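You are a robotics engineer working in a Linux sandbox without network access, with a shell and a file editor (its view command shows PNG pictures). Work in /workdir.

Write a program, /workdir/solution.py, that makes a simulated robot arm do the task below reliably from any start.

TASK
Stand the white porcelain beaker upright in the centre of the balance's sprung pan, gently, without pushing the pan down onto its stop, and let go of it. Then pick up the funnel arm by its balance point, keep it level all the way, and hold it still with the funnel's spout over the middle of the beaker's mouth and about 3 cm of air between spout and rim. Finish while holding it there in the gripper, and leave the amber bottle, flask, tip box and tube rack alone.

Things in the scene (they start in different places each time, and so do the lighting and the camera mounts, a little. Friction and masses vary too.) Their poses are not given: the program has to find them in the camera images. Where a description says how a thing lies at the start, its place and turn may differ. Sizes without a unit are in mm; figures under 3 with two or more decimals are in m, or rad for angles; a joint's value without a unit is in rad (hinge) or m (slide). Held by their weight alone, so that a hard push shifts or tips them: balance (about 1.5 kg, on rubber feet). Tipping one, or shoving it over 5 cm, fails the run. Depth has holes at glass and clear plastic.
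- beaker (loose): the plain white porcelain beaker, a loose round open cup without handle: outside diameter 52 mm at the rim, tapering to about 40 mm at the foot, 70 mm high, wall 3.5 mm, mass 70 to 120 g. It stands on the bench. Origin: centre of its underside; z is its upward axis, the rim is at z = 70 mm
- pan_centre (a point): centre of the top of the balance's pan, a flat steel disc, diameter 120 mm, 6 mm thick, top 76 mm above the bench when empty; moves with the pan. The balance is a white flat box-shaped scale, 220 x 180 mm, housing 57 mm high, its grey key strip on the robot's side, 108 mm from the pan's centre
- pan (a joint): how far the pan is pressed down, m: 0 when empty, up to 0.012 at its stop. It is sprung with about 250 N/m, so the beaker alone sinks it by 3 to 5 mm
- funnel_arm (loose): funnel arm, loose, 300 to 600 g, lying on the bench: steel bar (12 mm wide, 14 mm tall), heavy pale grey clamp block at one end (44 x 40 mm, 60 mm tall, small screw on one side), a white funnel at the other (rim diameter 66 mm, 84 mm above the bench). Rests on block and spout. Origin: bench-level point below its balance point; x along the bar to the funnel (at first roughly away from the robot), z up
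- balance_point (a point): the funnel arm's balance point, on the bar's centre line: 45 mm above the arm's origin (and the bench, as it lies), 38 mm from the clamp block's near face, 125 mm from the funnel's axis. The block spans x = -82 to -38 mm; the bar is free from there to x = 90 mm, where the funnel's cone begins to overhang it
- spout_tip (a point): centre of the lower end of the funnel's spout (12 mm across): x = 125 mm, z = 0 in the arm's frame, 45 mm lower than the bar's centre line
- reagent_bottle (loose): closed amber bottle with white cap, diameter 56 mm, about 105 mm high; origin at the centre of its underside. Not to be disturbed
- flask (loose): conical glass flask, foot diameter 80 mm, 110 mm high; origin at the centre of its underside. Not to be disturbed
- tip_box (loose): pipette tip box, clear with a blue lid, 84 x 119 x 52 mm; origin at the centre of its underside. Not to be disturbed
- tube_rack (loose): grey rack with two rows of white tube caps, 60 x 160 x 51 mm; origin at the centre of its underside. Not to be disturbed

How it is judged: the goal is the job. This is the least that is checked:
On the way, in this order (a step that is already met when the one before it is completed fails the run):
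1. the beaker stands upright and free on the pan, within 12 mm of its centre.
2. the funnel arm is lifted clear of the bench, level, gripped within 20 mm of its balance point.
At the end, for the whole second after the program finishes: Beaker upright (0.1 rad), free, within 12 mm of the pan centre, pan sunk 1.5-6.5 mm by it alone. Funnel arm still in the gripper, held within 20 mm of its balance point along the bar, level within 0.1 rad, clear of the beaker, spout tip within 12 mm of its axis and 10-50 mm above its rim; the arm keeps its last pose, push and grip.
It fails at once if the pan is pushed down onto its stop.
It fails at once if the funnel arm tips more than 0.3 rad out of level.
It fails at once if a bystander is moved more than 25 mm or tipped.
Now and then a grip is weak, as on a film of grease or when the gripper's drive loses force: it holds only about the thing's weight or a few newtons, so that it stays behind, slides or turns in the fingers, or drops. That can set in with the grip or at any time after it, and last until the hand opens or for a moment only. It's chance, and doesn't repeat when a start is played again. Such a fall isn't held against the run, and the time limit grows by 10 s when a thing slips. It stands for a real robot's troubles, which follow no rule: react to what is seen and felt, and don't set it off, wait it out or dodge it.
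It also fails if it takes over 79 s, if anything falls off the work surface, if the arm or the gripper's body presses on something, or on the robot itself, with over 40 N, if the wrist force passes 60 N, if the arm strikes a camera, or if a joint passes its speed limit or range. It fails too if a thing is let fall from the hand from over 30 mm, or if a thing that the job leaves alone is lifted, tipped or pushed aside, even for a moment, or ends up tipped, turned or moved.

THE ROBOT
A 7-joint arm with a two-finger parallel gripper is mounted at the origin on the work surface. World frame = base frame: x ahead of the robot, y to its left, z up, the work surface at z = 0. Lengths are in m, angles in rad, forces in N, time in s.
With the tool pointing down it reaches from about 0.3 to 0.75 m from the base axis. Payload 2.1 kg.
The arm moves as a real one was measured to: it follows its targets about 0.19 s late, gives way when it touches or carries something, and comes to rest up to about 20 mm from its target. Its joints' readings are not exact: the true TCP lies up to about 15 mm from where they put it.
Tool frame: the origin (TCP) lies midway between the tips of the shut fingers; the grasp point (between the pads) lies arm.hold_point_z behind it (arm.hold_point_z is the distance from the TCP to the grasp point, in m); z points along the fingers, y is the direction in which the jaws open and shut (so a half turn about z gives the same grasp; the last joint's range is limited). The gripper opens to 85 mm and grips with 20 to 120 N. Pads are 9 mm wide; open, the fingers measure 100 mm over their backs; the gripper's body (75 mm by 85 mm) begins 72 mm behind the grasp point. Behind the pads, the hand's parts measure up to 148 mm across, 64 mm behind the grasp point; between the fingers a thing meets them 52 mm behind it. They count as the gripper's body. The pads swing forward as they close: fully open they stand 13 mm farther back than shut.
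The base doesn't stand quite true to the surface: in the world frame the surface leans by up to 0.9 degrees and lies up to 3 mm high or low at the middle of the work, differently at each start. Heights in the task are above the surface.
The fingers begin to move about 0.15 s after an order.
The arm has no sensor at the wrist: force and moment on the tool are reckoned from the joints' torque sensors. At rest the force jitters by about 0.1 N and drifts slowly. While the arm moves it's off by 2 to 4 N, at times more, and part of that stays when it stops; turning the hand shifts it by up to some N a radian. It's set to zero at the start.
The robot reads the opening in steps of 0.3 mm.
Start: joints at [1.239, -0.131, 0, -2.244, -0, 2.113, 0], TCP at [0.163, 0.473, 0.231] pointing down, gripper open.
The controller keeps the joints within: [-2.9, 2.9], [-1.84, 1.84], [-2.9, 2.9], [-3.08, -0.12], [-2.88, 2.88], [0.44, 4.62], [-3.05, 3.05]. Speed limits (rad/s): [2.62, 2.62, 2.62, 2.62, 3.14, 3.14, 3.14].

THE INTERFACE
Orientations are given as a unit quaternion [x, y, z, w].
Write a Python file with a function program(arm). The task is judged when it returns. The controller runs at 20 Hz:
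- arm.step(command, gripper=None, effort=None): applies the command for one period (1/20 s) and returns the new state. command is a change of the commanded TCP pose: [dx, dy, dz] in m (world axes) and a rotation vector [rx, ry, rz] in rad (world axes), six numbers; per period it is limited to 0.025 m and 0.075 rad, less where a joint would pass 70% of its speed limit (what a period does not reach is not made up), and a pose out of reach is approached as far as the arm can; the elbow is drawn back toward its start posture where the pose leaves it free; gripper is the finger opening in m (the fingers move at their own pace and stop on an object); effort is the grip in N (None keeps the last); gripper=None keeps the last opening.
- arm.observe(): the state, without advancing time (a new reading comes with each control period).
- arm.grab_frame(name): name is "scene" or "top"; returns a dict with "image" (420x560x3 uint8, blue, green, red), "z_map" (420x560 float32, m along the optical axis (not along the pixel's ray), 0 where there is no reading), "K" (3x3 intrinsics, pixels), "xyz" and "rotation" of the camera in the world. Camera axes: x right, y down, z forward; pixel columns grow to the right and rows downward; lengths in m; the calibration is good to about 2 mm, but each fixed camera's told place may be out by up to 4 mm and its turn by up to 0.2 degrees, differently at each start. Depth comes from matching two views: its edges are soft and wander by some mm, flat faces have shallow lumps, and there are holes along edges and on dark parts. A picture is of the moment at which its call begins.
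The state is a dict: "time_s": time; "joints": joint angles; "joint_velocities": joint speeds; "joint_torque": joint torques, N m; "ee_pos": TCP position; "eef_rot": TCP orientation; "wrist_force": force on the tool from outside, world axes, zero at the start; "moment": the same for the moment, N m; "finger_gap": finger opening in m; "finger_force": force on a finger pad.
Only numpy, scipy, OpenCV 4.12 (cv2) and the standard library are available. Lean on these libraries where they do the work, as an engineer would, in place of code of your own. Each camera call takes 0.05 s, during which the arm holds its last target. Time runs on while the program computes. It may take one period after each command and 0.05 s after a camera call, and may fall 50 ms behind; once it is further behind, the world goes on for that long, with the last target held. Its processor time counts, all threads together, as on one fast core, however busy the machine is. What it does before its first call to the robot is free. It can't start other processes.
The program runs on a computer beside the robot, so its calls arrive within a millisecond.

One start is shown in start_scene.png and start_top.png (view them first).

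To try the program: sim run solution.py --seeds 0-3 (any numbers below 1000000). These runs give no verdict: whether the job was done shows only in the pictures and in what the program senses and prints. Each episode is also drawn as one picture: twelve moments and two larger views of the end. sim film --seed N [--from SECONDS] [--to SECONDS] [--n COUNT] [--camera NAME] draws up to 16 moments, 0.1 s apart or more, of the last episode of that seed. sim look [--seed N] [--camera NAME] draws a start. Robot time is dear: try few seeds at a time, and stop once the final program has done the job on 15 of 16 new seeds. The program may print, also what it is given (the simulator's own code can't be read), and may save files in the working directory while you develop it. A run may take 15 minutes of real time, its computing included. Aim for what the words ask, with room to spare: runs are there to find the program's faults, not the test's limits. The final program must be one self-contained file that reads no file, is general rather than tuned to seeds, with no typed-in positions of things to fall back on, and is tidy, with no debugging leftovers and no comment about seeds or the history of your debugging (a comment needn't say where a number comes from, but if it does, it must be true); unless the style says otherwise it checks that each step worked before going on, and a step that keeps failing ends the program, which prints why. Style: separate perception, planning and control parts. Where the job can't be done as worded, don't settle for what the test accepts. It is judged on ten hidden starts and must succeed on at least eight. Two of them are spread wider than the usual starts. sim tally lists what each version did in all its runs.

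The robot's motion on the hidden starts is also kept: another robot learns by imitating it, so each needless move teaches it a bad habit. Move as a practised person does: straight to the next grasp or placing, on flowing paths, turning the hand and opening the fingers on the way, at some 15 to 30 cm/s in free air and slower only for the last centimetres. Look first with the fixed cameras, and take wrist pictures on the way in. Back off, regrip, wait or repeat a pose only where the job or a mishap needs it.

View /workdir/start_scene.png

View /workdir/start_top.png

```bash
cd /workdir; ls -la; sim --help; sim run --help; sim film --help; sim look --help; python3 -c "import cv2,scipy,numpy,sys;print(sys.version,cv2.__version__,scipy.__version__,numpy.__version__)"; nproc
```

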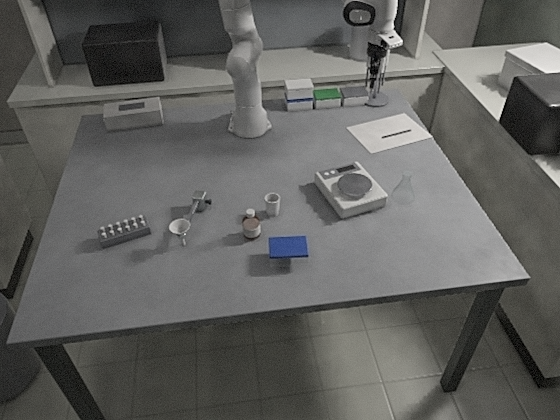

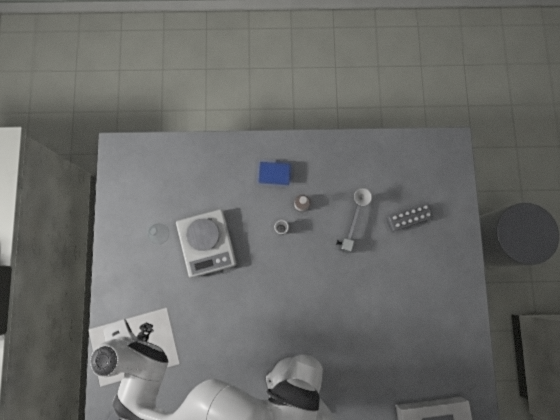

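```text
total 620
drwxr-xr-x  3 agent agent   4096 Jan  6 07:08 .
drwxr-xr-x 23 root  root    4096 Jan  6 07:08 ..
drwxr-xr-x  2 agent agent   4096 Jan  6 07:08 pics
-rw-r--r--  1 agent agent 352093 Jan  1  1970 start_scene.png
-rw-r--r--  1 agent agent 268877 Jan  1  1970 start_top.png
usage: sim [-h] {run,look,film,tally} ...

positional arguments:
  {run,look,film,tally}

options:
  -h, --help            show this help message and exit
usage: sim run [-h] [--seeds SEEDS] [--film] program

positional arguments:
  program

options:
  -h, --help     show this help message and exit
  --seeds SEEDS
  --film
usage: sim film [-h] [--seed SEED] [--from START] [--to STOP] [--n N]
                [--camera CAMERA]

options:
  -h, --help       show this help message and exit
  --seed SEED
  --from START
  --to STOP
  --n N
  --camera CAMERA
usage: sim look [-h] [--seed SEED] [--camera CAMERA]

options:
  -h, --help       show this help message and exit
  --seed SEED
  --camera CAMERA
3.13.15 (main, Aug  5 2026, 12:25:43) [GCC 15.3.0] 4.12.0 1.16.1 2.3.5
4
```

```bash
cd /workdir; mkdir -p data; cat > cap.py <<'E'
import pickle, time, os, numpy as np
def program(arm):
    s=arm.observe()
    fr={n:[arm.grab_frame(n) for _ in range(4)] for n in("top","scene")}
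    k=len(os.listdir('data'))
    pickle.dump((s,fr),open(f'data/c{k}.pkl','wb'))
    print(k,arm.hold_point_z,[a for a in dir(arm) if a[0]!='_'])
    if k==0:
        print(s)
    for n in fr: print(n,{a:np.round(b,4).tolist() for a,b in fr[n][0].items() if a not in('image','z_map')})
E
sim run cap.py --seeds 0-0; ls pics data; sim tally
```

```text
seed 0: ran (1.7 s)
  peaks (forces smoothed over 0.04 s; joint_speed as a share of its limit): {'wrist_N': 0.04, 'joint_speed': 0.0}
  printed:
    0 0.0187 ['MotionError', 'grab_frame', 'hold_point_z', 'observe', 'step']
    {'time_s': 0.0, 'joints': array([ 1.23897941e+00, -1.30244474e-01,  3.97158232e-05, -2.25007945e+00,
           -2.97522016e-07,  2.11178435e+00,  3.89682235e-05]), 'joint_velocities': array([-0.00108096, -0.00060227, -0.00085933, -0.00010882,  0.0006179 ,
            0.00164959,  0.00010075]), 'joint_torque': array([-9.05259933e-02, -2.72257667e+01, -2.34606215e-01,  2.40553146e+01,
            6.78401955e-01,  2.67243560e+00,  1.19798430e-02]), 'ee_pos': array([0.16187608, 0.46986859, 0.22789118]), 'eef_rot': array([ 0.81416809,  0.58061529, -0.00327564,  0.0023395 ]), 'wrist_force': array([0., 0., 0.]), 'moment': array([-0.00227379, -0.00147077, -0.00342014]), 'finger_force': 0.0, 'finger_gap': 0.085316}
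    top {'K': [[445.2315, 0.0, 274.6863], [0.0, 445.2315, 207.1955], [0.0, 0.0, 1.0]], 'xyz': [0.3327, 0.03, 1.7061], 'rotation': [-0.7023, 0.7069, -0.0574, 0.0623]}
    scene {'K': [[470.9883, 0.0, 276.9898], [0.0, 470.9883, 203.1719], [0.0, 0.0, 1.0]], 'xyz': [1.7394, -0.1266, 1.1226], 'rotation': [0.6913, 0.599, -0.2594, -0.3099]}
1 run
data:
c0.pkl

pics:
version 1, cap.py: 1 runs, on seeds 0; peak wrist force 0 N, highest fall 0 mm, largest shift of a thing to be left alone 0 mm
The program as it stands hasn't run.
```

```bash
cd /workdir; sim run cap.py --seeds 1-11 | grep -v "^  peaks"; ls data pics; cat > v.py <<'E'
import pickle,numpy as np,cv2,sys
from scipy.spatial.transform import Rotation as R
def cloud(f):
    K=np.array(f['K']);z=f['z_map'];v,u=np.mgrid[:420,:560]
    P=np.stack([(u-K[0,2])/K[0,0]*z,(v-K[1,2])/K[1,1]*z,z],-1)
    return P@R.from_quat(f['rotation']).as_matrix().T+f['xyz']
if __name__=='__main__':
  s,fr=pickle.load(open(f'data/c{sys.argv[1]}.pkl','rb'))
  out=[]
  for n,(a,b,c,d) in (('top',(140,290,130,450)),('scene',(140,290,100,420))):
    f=fr[n][0];P=cloud(f)
    h=cv2.applyColorMap(np.clip((P[...,2]+.02)/.14*255,0,255).astype('u1'),cv2.COLORMAP_TURBO);h[f['z_map']==0]=0
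    out.append(np.vstack([cv2.resize(x[a:b,c:d],None,fx=3,fy=3,interpolation=cv2.INTER_NEAREST) for x in(f['image'],h)]))
    print(n,np.nanmedian(np.abs(fr[n][0]['z_map']-fr[n][1]['z_map'])[a:b,c:d]),np.std(fr[n][0]['image'][a:b,c:d].astype(float)-fr[n][1]['image'][a:b,c:d]))
  cv2.imwrite('v.png',np.hstack(out))
E
python3 v.py 0
```

View /workdir/v.png

```text
seed 1: ran (1.7 s)
  printed:
    1 0.0187 ['MotionError', 'grab_frame', 'hold_point_z', 'observe', 'step']
    top {'K': [[445.2315, 0.0, 274.6863], [0.0, 445.2315, 207.1955], [0.0, 0.0, 1.0]], 'xyz': [0.3378, 0.0551, 1.7301], 'rotation': [-0.6975, 0.712, -0.057, 0.0573]}
    scene {'K': [[470.9883, 0.0, 276.9898], [0.0, 470.9883, 203.1719], [0.0, 0.0, 1.0]], 'xyz': [1.7549, -0.1405, 1.0726], 'rotation': [0.6951, 0.5856, -0.2677, -0.3198]}
seed 2: ran (1.7 s)
  printed:
    3 0.0187 ['MotionError', 'grab_frame', 'hold_point_z', 'observe', 'step']
    top {'K': [[445.2315, 0.0, 274.6863], [0.0, 445.2315, 207.1955], [0.0, 0.0, 1.0]], 'xyz': [0.3213, 0.0531, 1.7302], 'rotation': [0.709, -0.6998, 0.0647, -0.0585]}
    scene {'K': [[470.9883, 0.0, 276.9898], [0.0, 470.9883, 203.1719], [0.0, 0.0, 1.0]], 'xyz': [1.7555, -0.1228, 1.1091], 'rotation': [0.6945, 0.5946, -0.2671, -0.3047]}
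seed 3: ran (1.7 s)
  printed:
    2 0.0187 ['MotionError', 'grab_frame', 'hold_point_z', 'observe', 'step']
    top {'K': [[445.2315, 0.0, 274.6863], [0.0, 445.2315, 207.1955], [0.0, 0.0, 1.0]], 'xyz': [0.3144, 0.0475, 1.7241], 'rotation': [0.7126, -0.6967, 0.0554, -0.0621]}
    scene {'K': [[470.9883, 0.0, 276.9898], [0.0, 470.9883, 203.1719], [0.0, 0.0, 1.0]], 'xyz': [1.741, -0.1334, 1.1244], 'rotation': [0.6959, 0.5976, -0.2591, -0.3026]}
seed 4: ran (1.7 s)
  printed:
    1 0.0187 ['MotionError', 'grab_frame', 'hold_point_z', 'observe', 'step']
    top {'K': [[445.2315, 0.0, 274.6863], [0.0, 445.2315, 207.1955], [0.0, 0.0, 1.0]], 'xyz': [0.3337, 0.0462, 1.7342], 'rotation': [0.7094, -0.6997, 0.0564, -0.0628]}
    scene {'K': [[470.9883, 0.0, 276.9898], [0.0, 470.9883, 203.1719], [0.0, 0.0, 1.0]], 'xyz': [1.7643, -0.1, 1.1021], 'rotation': [0.6924, 0.5886, -0.276, -0.3131]}
seed 5: ran (1.7 s)
  printed:
    5 0.0187 ['MotionError', 'grab_frame', 'hold_point_z', 'observe', 'step']
    top {'K': [[445.2315, 0.0, 274.6863], [0.0, 445.2315, 207.1955], [0.0, 0.0, 1.0]], 'xyz': [0.3275, 0.0435, 1.7161], 'rotation': [-0.6994, 0.7099, -0.058, 0.0588]}
    scene {'K': [[470.9883, 0.0, 276.9898], [0.0, 470.9883, 203.1719], [0.0, 0.0, 1.0]], 'xyz': [1.7449, -0.1457, 1.1062], 'rotation': [0.6864, 0.6026, -0.2571, -0.3157]}
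seed 6: ran (1.7 s)
  printed:
    4 0.0187 ['MotionError', 'grab_frame', 'hold_point_z', 'observe', 'step']
    top {'K': [[445.2315, 0.0, 274.6863], [0.0, 445.2315, 207.1955], [0.0, 0.0, 1.0]], 'xyz': [0.3732, 0.0347, 1.7227], 'rotation': [0.7085, -0.7018, 0.0512, -0.0529]}
    scene {'K': [[470.9883, 0.0, 276.9898], [0.0, 470.9883, 203.1719], [0.0, 0.0, 1.0]], 'xyz': [1.7525, -0.1293, 1.1047], 'rotation': [0.6947, 0.591, -0.2639, -0.314]}
seed 7: ran (1.7 s)
  printed:
    6 0.0187 ['MotionError', 'grab_frame', 'hold_point_z', 'observe', 'step']
    top {'K': [[445.2315, 0.0, 274.6863], [0.0, 445.2315, 207.1955], [0.0, 0.0, 1.0]], 'xyz': [0.3039, 0.0251, 1.7082], 'rotation': [0.7131, -0.6948, 0.0581, -0.0732]}
    scene {'K': [[470.9883, 0.0, 276.9898], [0.0, 470.9883, 203.1719], [0.0, 0.0, 1.0]], 'xyz': [1.7243, -0.1475, 1.092], 'rotation': [0.7015, 0.5856, -0.2636, -0.3089]}
seed 8: ran (1.7 s)
  printed:
    7 0.0187 ['MotionError', 'grab_frame', 'hold_point_z', 'observe', 'step']
    top {'K': [[445.2315, 0.0, 274.6863], [0.0, 445.2315, 207.1955], [0.0, 0.0, 1.0]], 'xyz': [0.3556, 0.0659, 1.7226], 'rotation': [0.7141, -0.6958, 0.0614, -0.046]}
    scene {'K': [[470.9883, 0.0, 276.9898], [0.0, 470.9883, 203.1719], [0.0, 0.0, 1.0]], 'xyz': [1.7756, -0.1185, 1.0781], 'rotation': [0.6878, 0.5903, -0.281, -0.3154]}
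seed 9: ran (1.7 s)
  printed:
    10 0.0187 ['MotionError', 'grab_frame', 'hold_point_z', 'observe', 'step']
    top {'K': [[445.2315, 0.0, 274.6863], [0.0, 445.2315, 207.1955], [0.0, 0.0, 1.0]], 'xyz': [0.3427, 0.0621, 1.7318], 'rotation': [-0.6956, 0.7137, -0.0608, 0.0561]}
    scene {'K': [[470.9883, 0.0, 276.9898], [0.0, 470.9883, 203.1719], [0.0, 0.0, 1.0]], 'xyz': [1.7589, -0.1054, 1.0838], 'rotation': [0.6904, 0.5926, -0.2712, -0.3141]}
seed 10: ran (1.7 s)
  printed:
    8 0.0187 ['MotionError', 'grab_frame', 'hold_point_z', 'observe', 'step']
    top {'K': [[445.2315, 0.0, 274.6863], [0.0, 445.2315, 207.1955], [0.0, 0.0, 1.0]], 'xyz': [0.3706, 0.0381, 1.7388], 'rotation': [0.7149, -0.6961, 0.0467, -0.0465]}
    scene {'K': [[470.9883, 0.0, 276.9898], [0.0, 470.9883, 203.1719], [0.0, 0.0, 1.0]], 'xyz': [1.7539, -0.1203, 1.0954], 'rotation': [0.6946, 0.5947, -0.2603, -0.31]}
seed 11: ran (1.7 s)
  printed:
    9 0.0187 ['MotionError', 'grab_frame', 'hold_point_z', 'observe', 'step']
    top {'K': [[445.2315, 0.0, 274.6863], [0.0, 445.2315, 207.1955], [0.0, 0.0, 1.0]], 'xyz': [0.3141, 0.0551, 1.7315], 'rotation': [-0.702, 0.7068, -0.06, 0.0636]}
    scene {'K': [[470.9883, 0.0, 276.9898], [0.0, 470.9883, 203.1719], [0.0, 0.0, 1.0]], 'xyz': [1.7277, -0.0958, 1.1128], 'rotation': [0.6894, 0.6017, -0.2665, -0.3028]}
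11 run
data:
c0.pkl
c1.pkl
c10.pkl
c2.pkl
c3.pkl
c4.pkl
c5.pkl
c6.pkl
c7.pkl
c8.pkl
c9.pkl

pics:
top 0.004263222 1.9690900182081819
scene 0.0039508343 4.003259764039513
```

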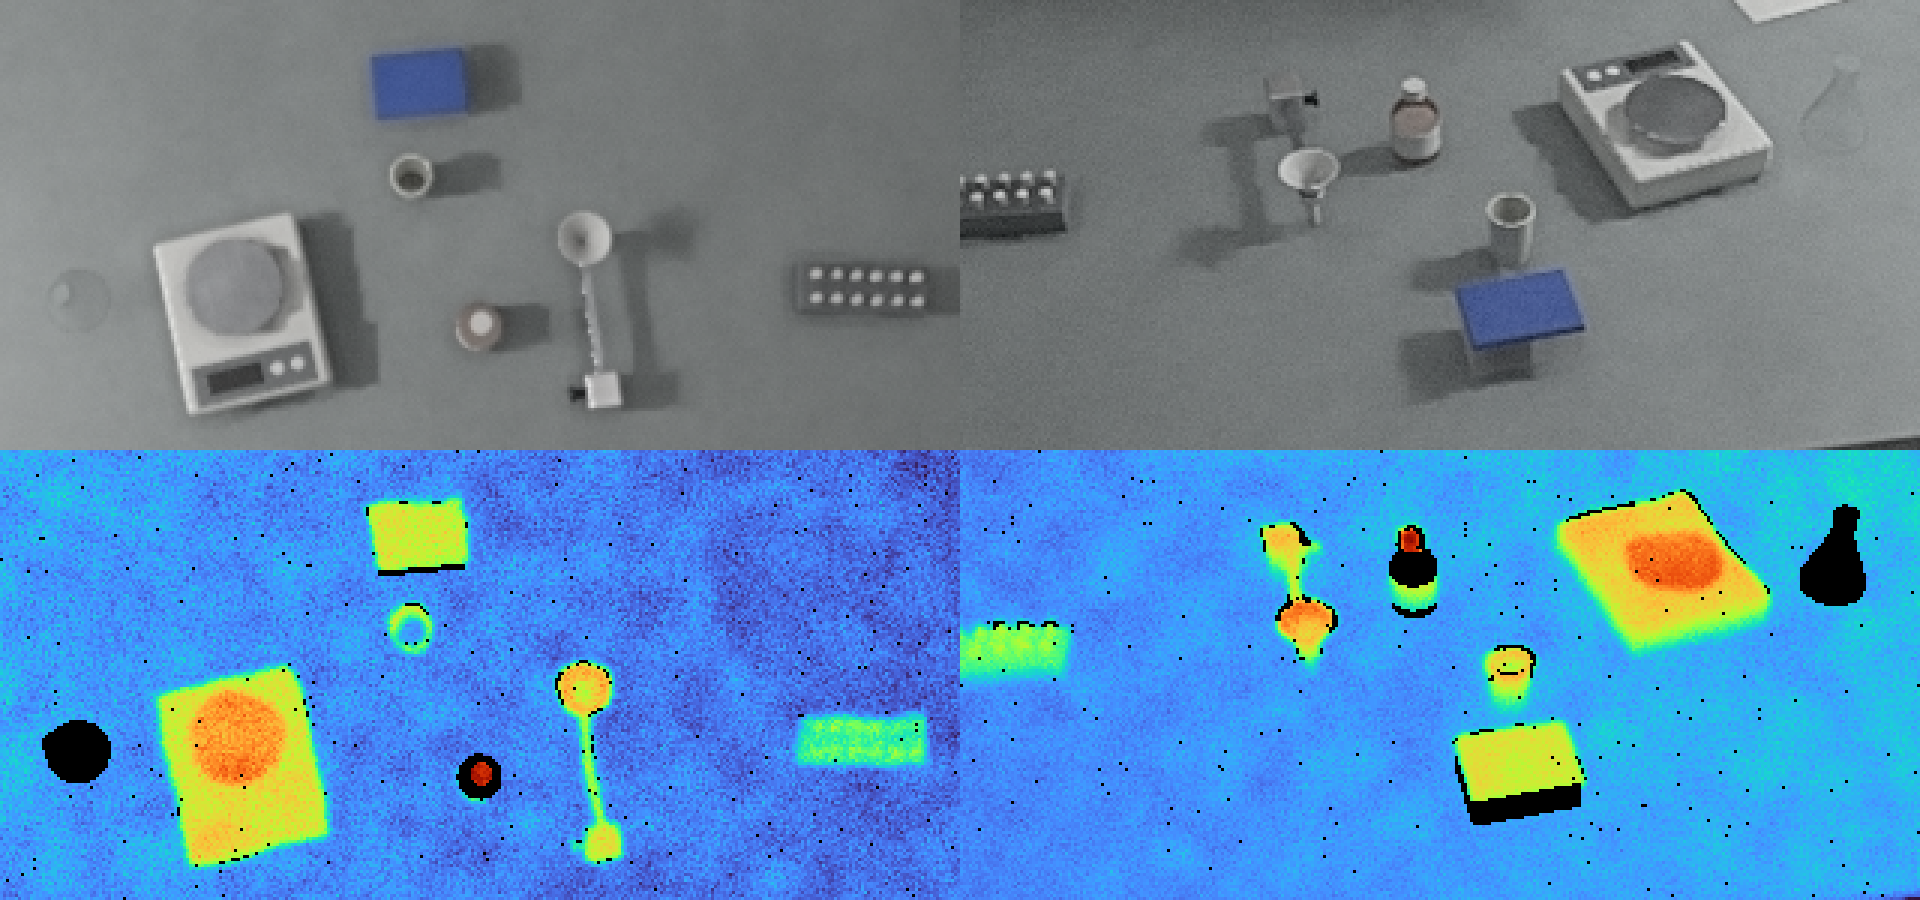

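```bash
cd /workdir; cat > m.py <<'E'
import pickle,numpy as np,cv2
for n,(a,b,c,d) in (('top',(130,320,120,460)),('scene',(130,320,90,430))):
  o=[cv2.resize(pickle.load(open(f'data/c{i%11}.pkl','rb'))[1][n][0]['image'][a:b,c:d],None,fx=1.9,fy=1.9,interpolation=cv2.INTER_CUBIC) for i in range(12)]
  cv2.imwrite(f'm_{n}.png',np.vstack([np.hstack(o[i:i+3]) for i in range(0,12,3)]))
E
python3 m.py
```

View /workdir/m_top.png

View /workdir/m_scene.png

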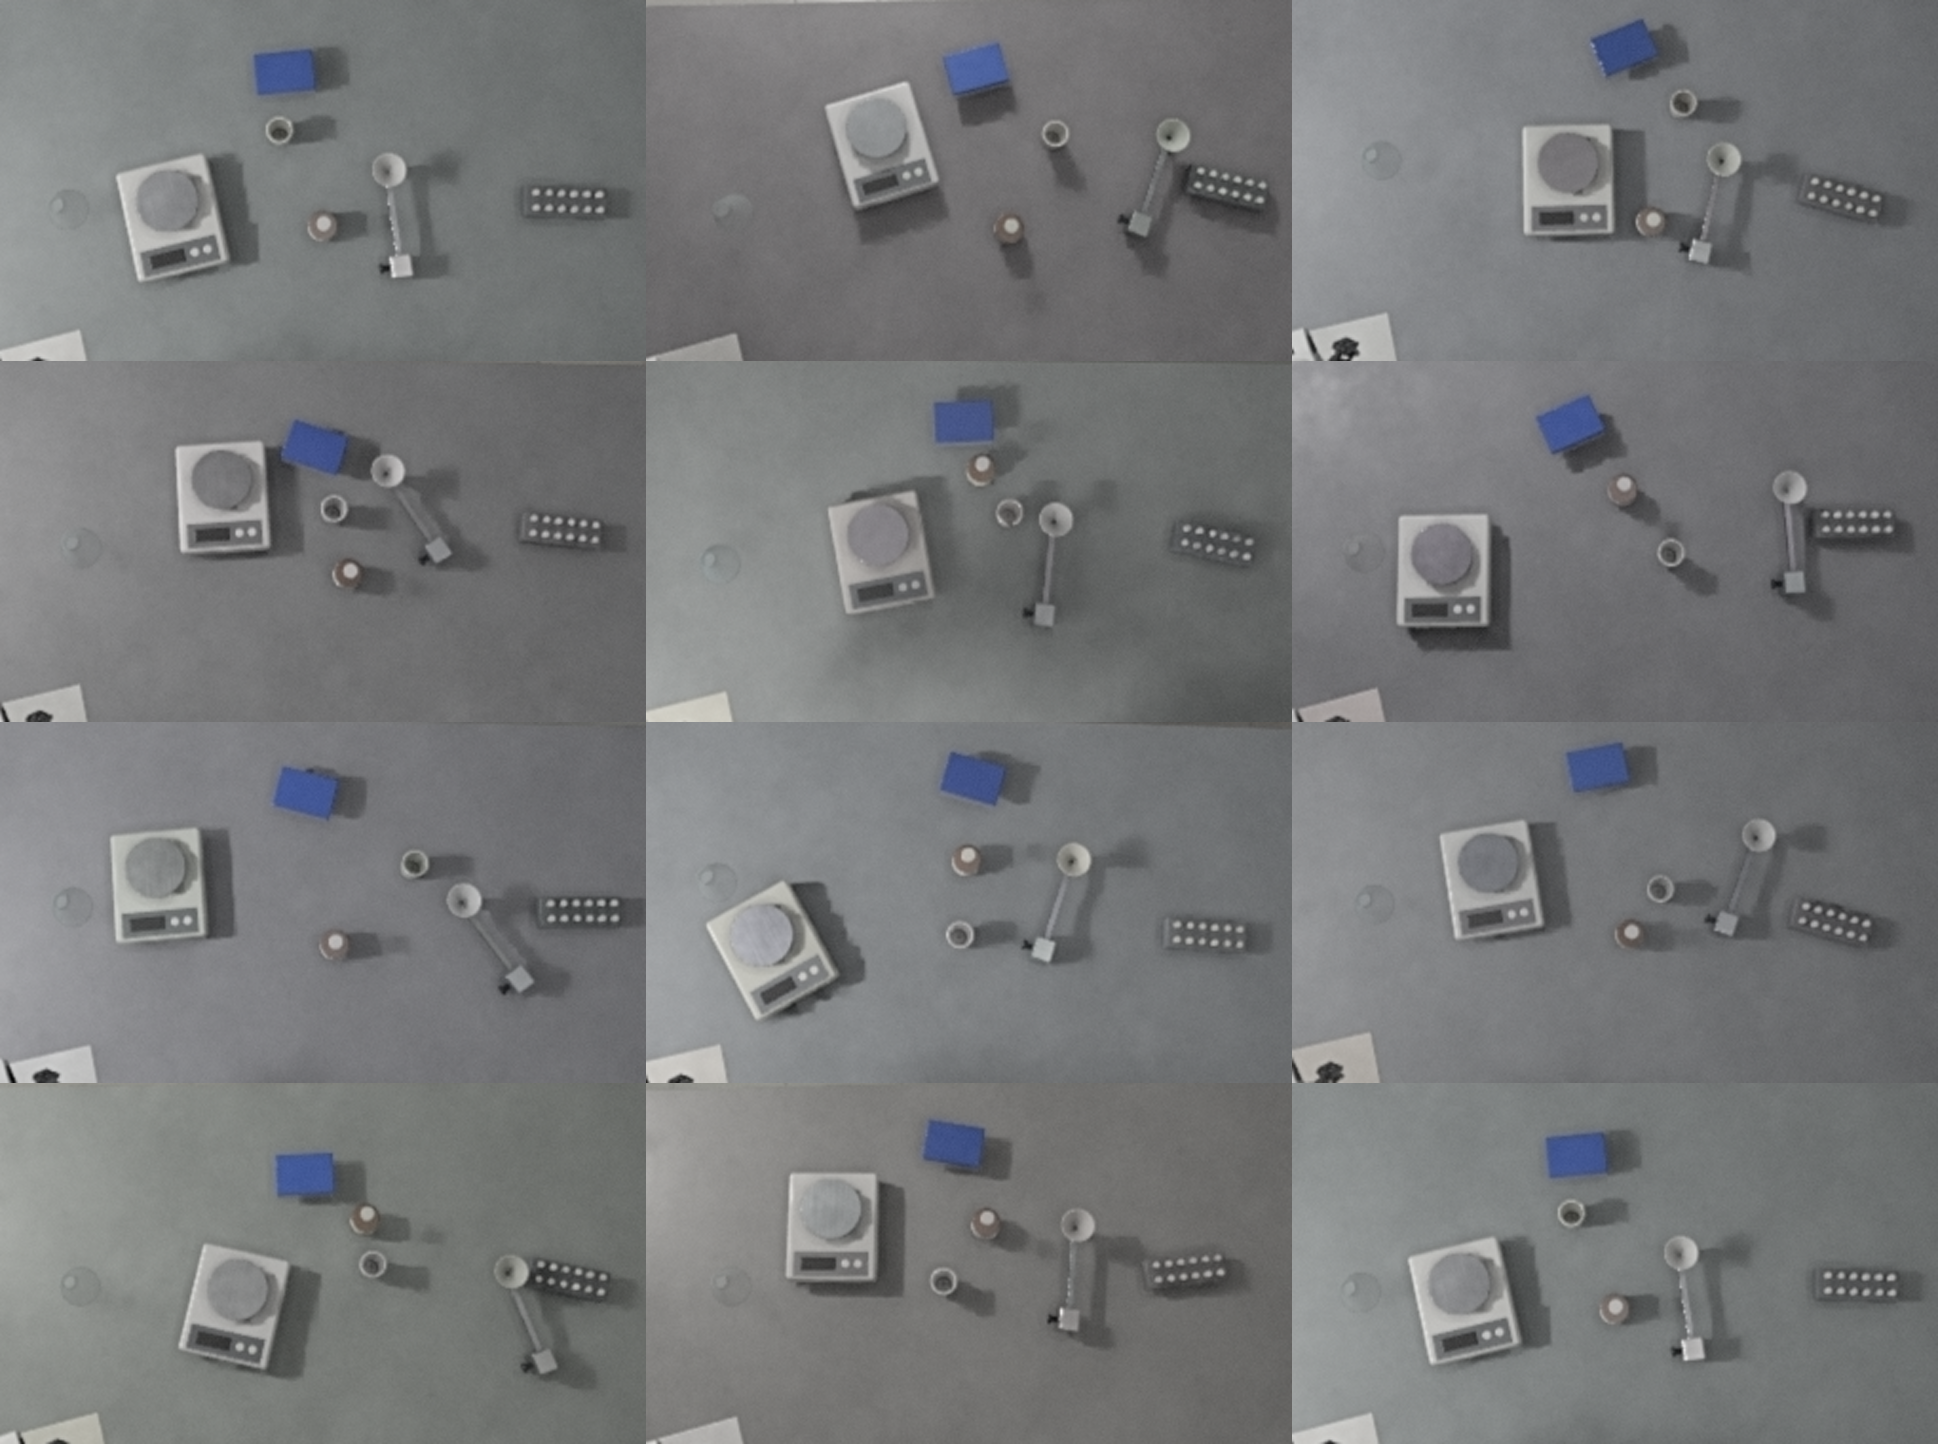

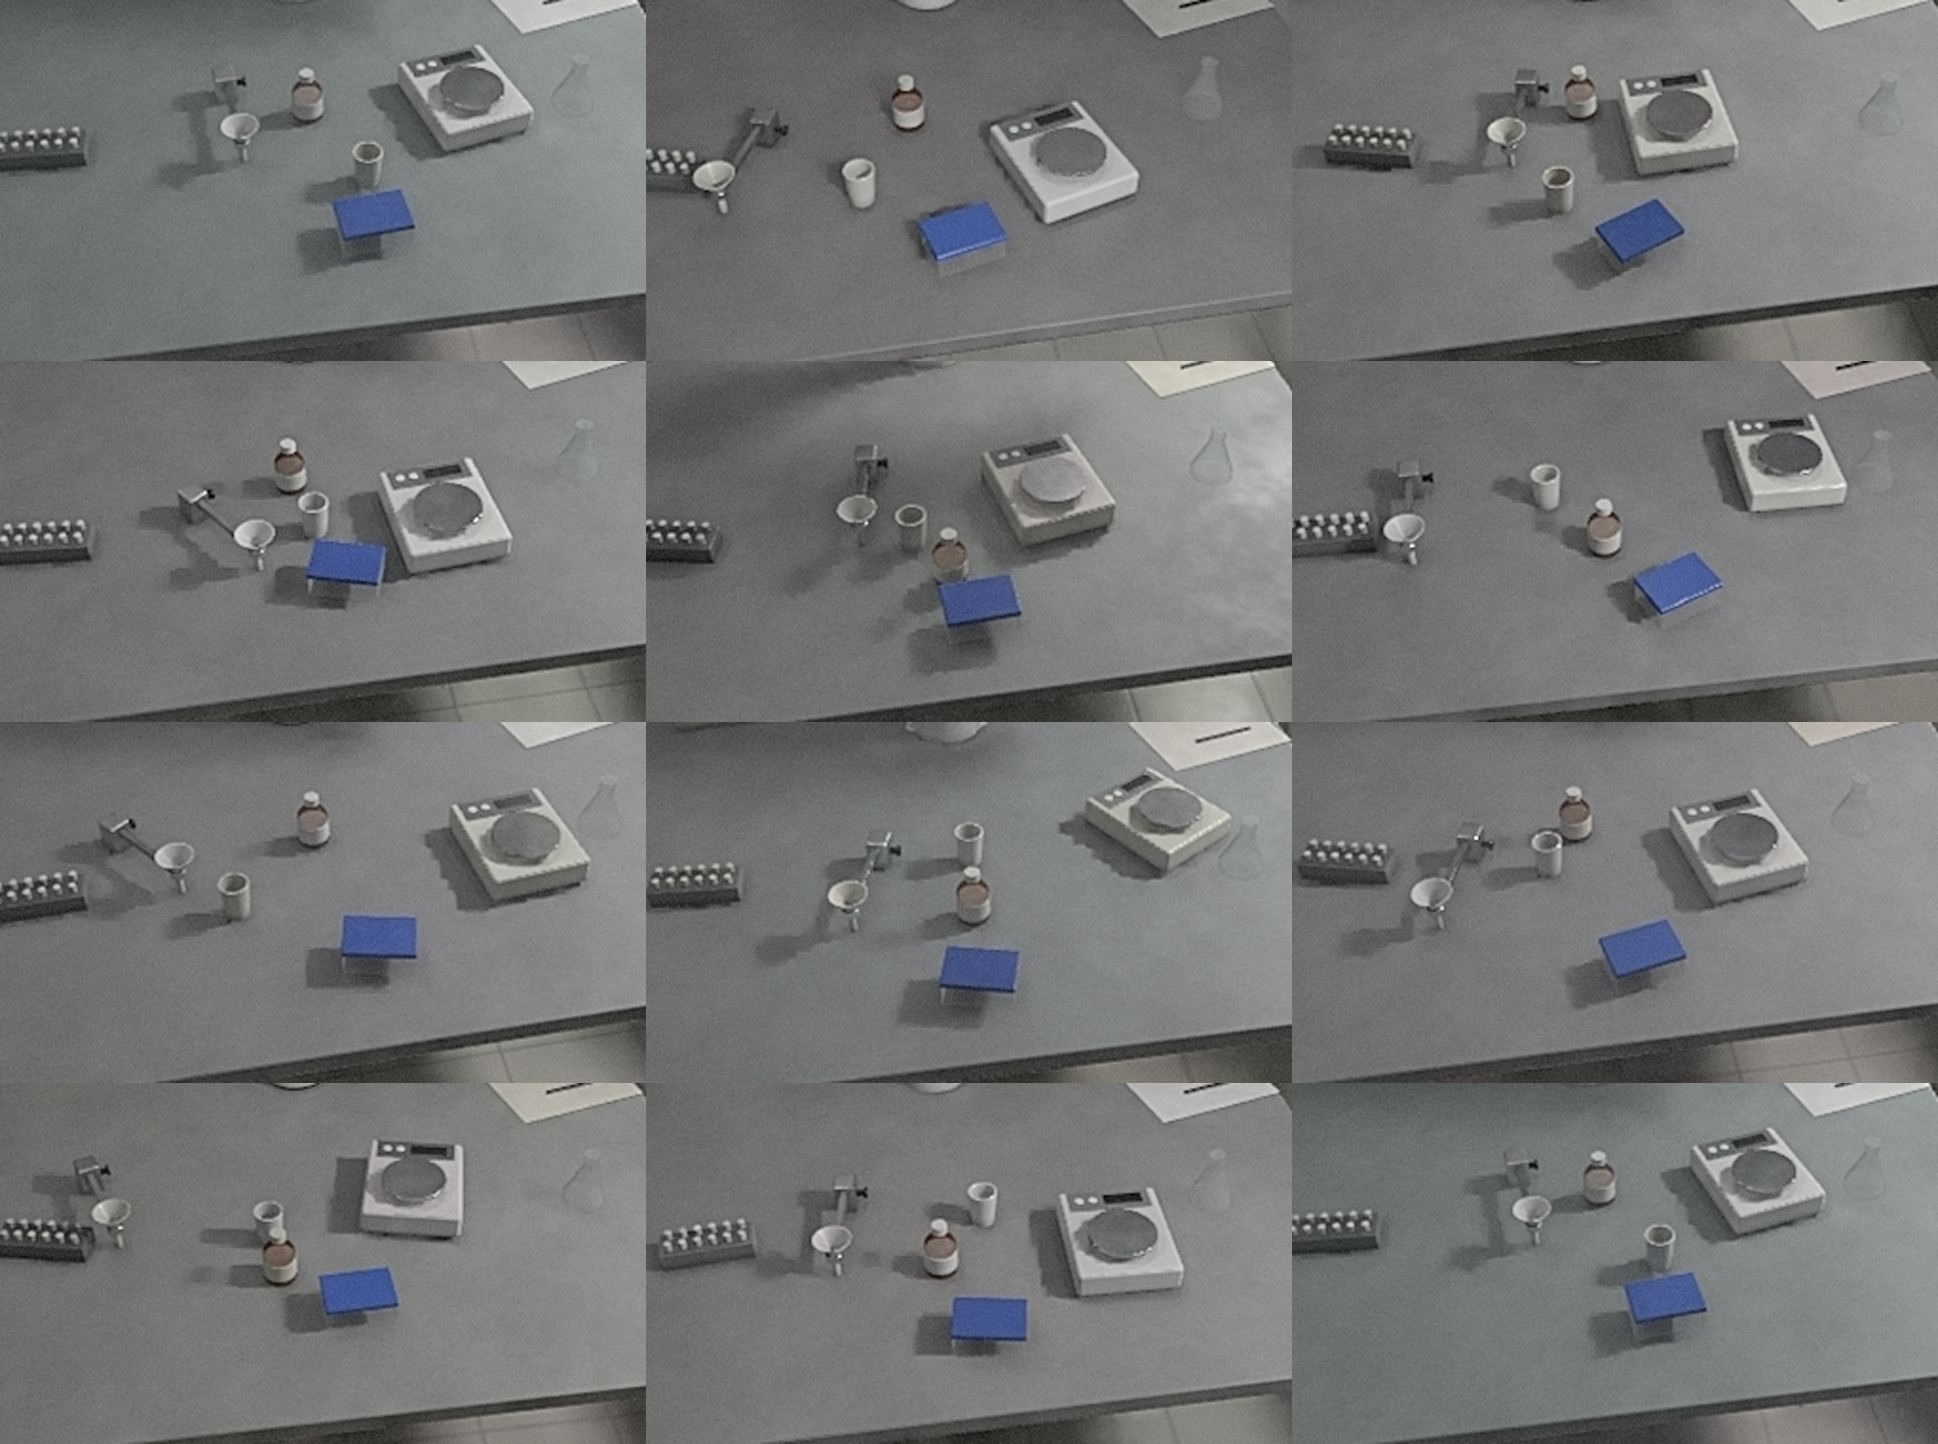

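```bash
cd /workdir; mkdir -p d2; cat > ex1.py <<'E'
import pickle, time, os, numpy as np
from scipy.spatial.transform import Rotation as R
def down(yaw): return R.from_euler('z',yaw)*R.from_quat([1,0,0,0])
def program(arm):
    s=arm.observe(); log=[]; shots=[]
    st={'p':s['ee_pos'].copy(),'R':R.from_quat(s['eef_rot'])}
    def step(p,Rr,g=None):
        s=arm.step(np.r_[p-st['p'],(Rr*st['R'].inv()).as_rotvec()],gripper=g); st['p']=p;st['R']=Rr
        log.append((p,Rr.as_quat(),s))
    def move(p,yaw,T,g=None,w=20):
        p0,R0=st['p'],st['R'];rv=(down(yaw)*R0.inv()).as_rotvec();n=int(T*20)
        for i in range(1,n+1):
            u=i/n;u=u**3*(10-15*u+6*u*u)
            step(p0+u*(np.array(p)-p0),R.from_rotvec(u*rv)*R0,g)
        for i in range(w): step(st['p'],st['R'])
    def shot(): shots.append((arm.observe(),{n:[arm.grab_frame(n) for _ in range(2)] for n in("top","scene")}))
    shot()
    move([.55,0,.2],0,2.5);shot()
    move([.55,0,.14],0,1,g=.04);shot()
    move([.55,0.22,.16],0,1.5,g=.085);shot()
    for i in range(60): step(st['p']+[0,0,-.0005],st['R'])
    for i in range(20): step(st['p'],st['R'])
    for k in range(4):
        step(st['p']+[0,0,.002],st['R'])
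        for i in range(12): step(st['p'],st['R'])
    move([.45,-0.25,.16],.8,2.5,g=0);shot()
    move([.65,0,.16],1.57,2,g=.085);shot()
    pickle.dump((log,shots),open(f'd2/e{int(s["joints"][3]*1e6)%1000}_{time.time_ns()%1000}.pkl','wb'))
E
sim run ex1.py --seeds 0-1; ls d2 pics
```

```text
seed 0: ran (23.65 s, 0.05 s of it while the program computed)
  peaks (forces smoothed over 0.04 s; joint_speed as a share of its limit): {'wrist_N': 0.93, 'joint_speed': 0.41}
seed 1: ran (23.6 s)
  peaks (forces smoothed over 0.04 s; joint_speed as a share of its limit): {'wrist_N': 0.95, 'joint_speed': 0.41}
seed 0 drawn, picture: /workdir/pics/film_14_0.png
seed 1 drawn, picture: /workdir/pics/film_14_1.png
2 run
d2:
e921_252.pkl
e921_658.pkl

pics:
film_14_0.png
film_14_1.png
```

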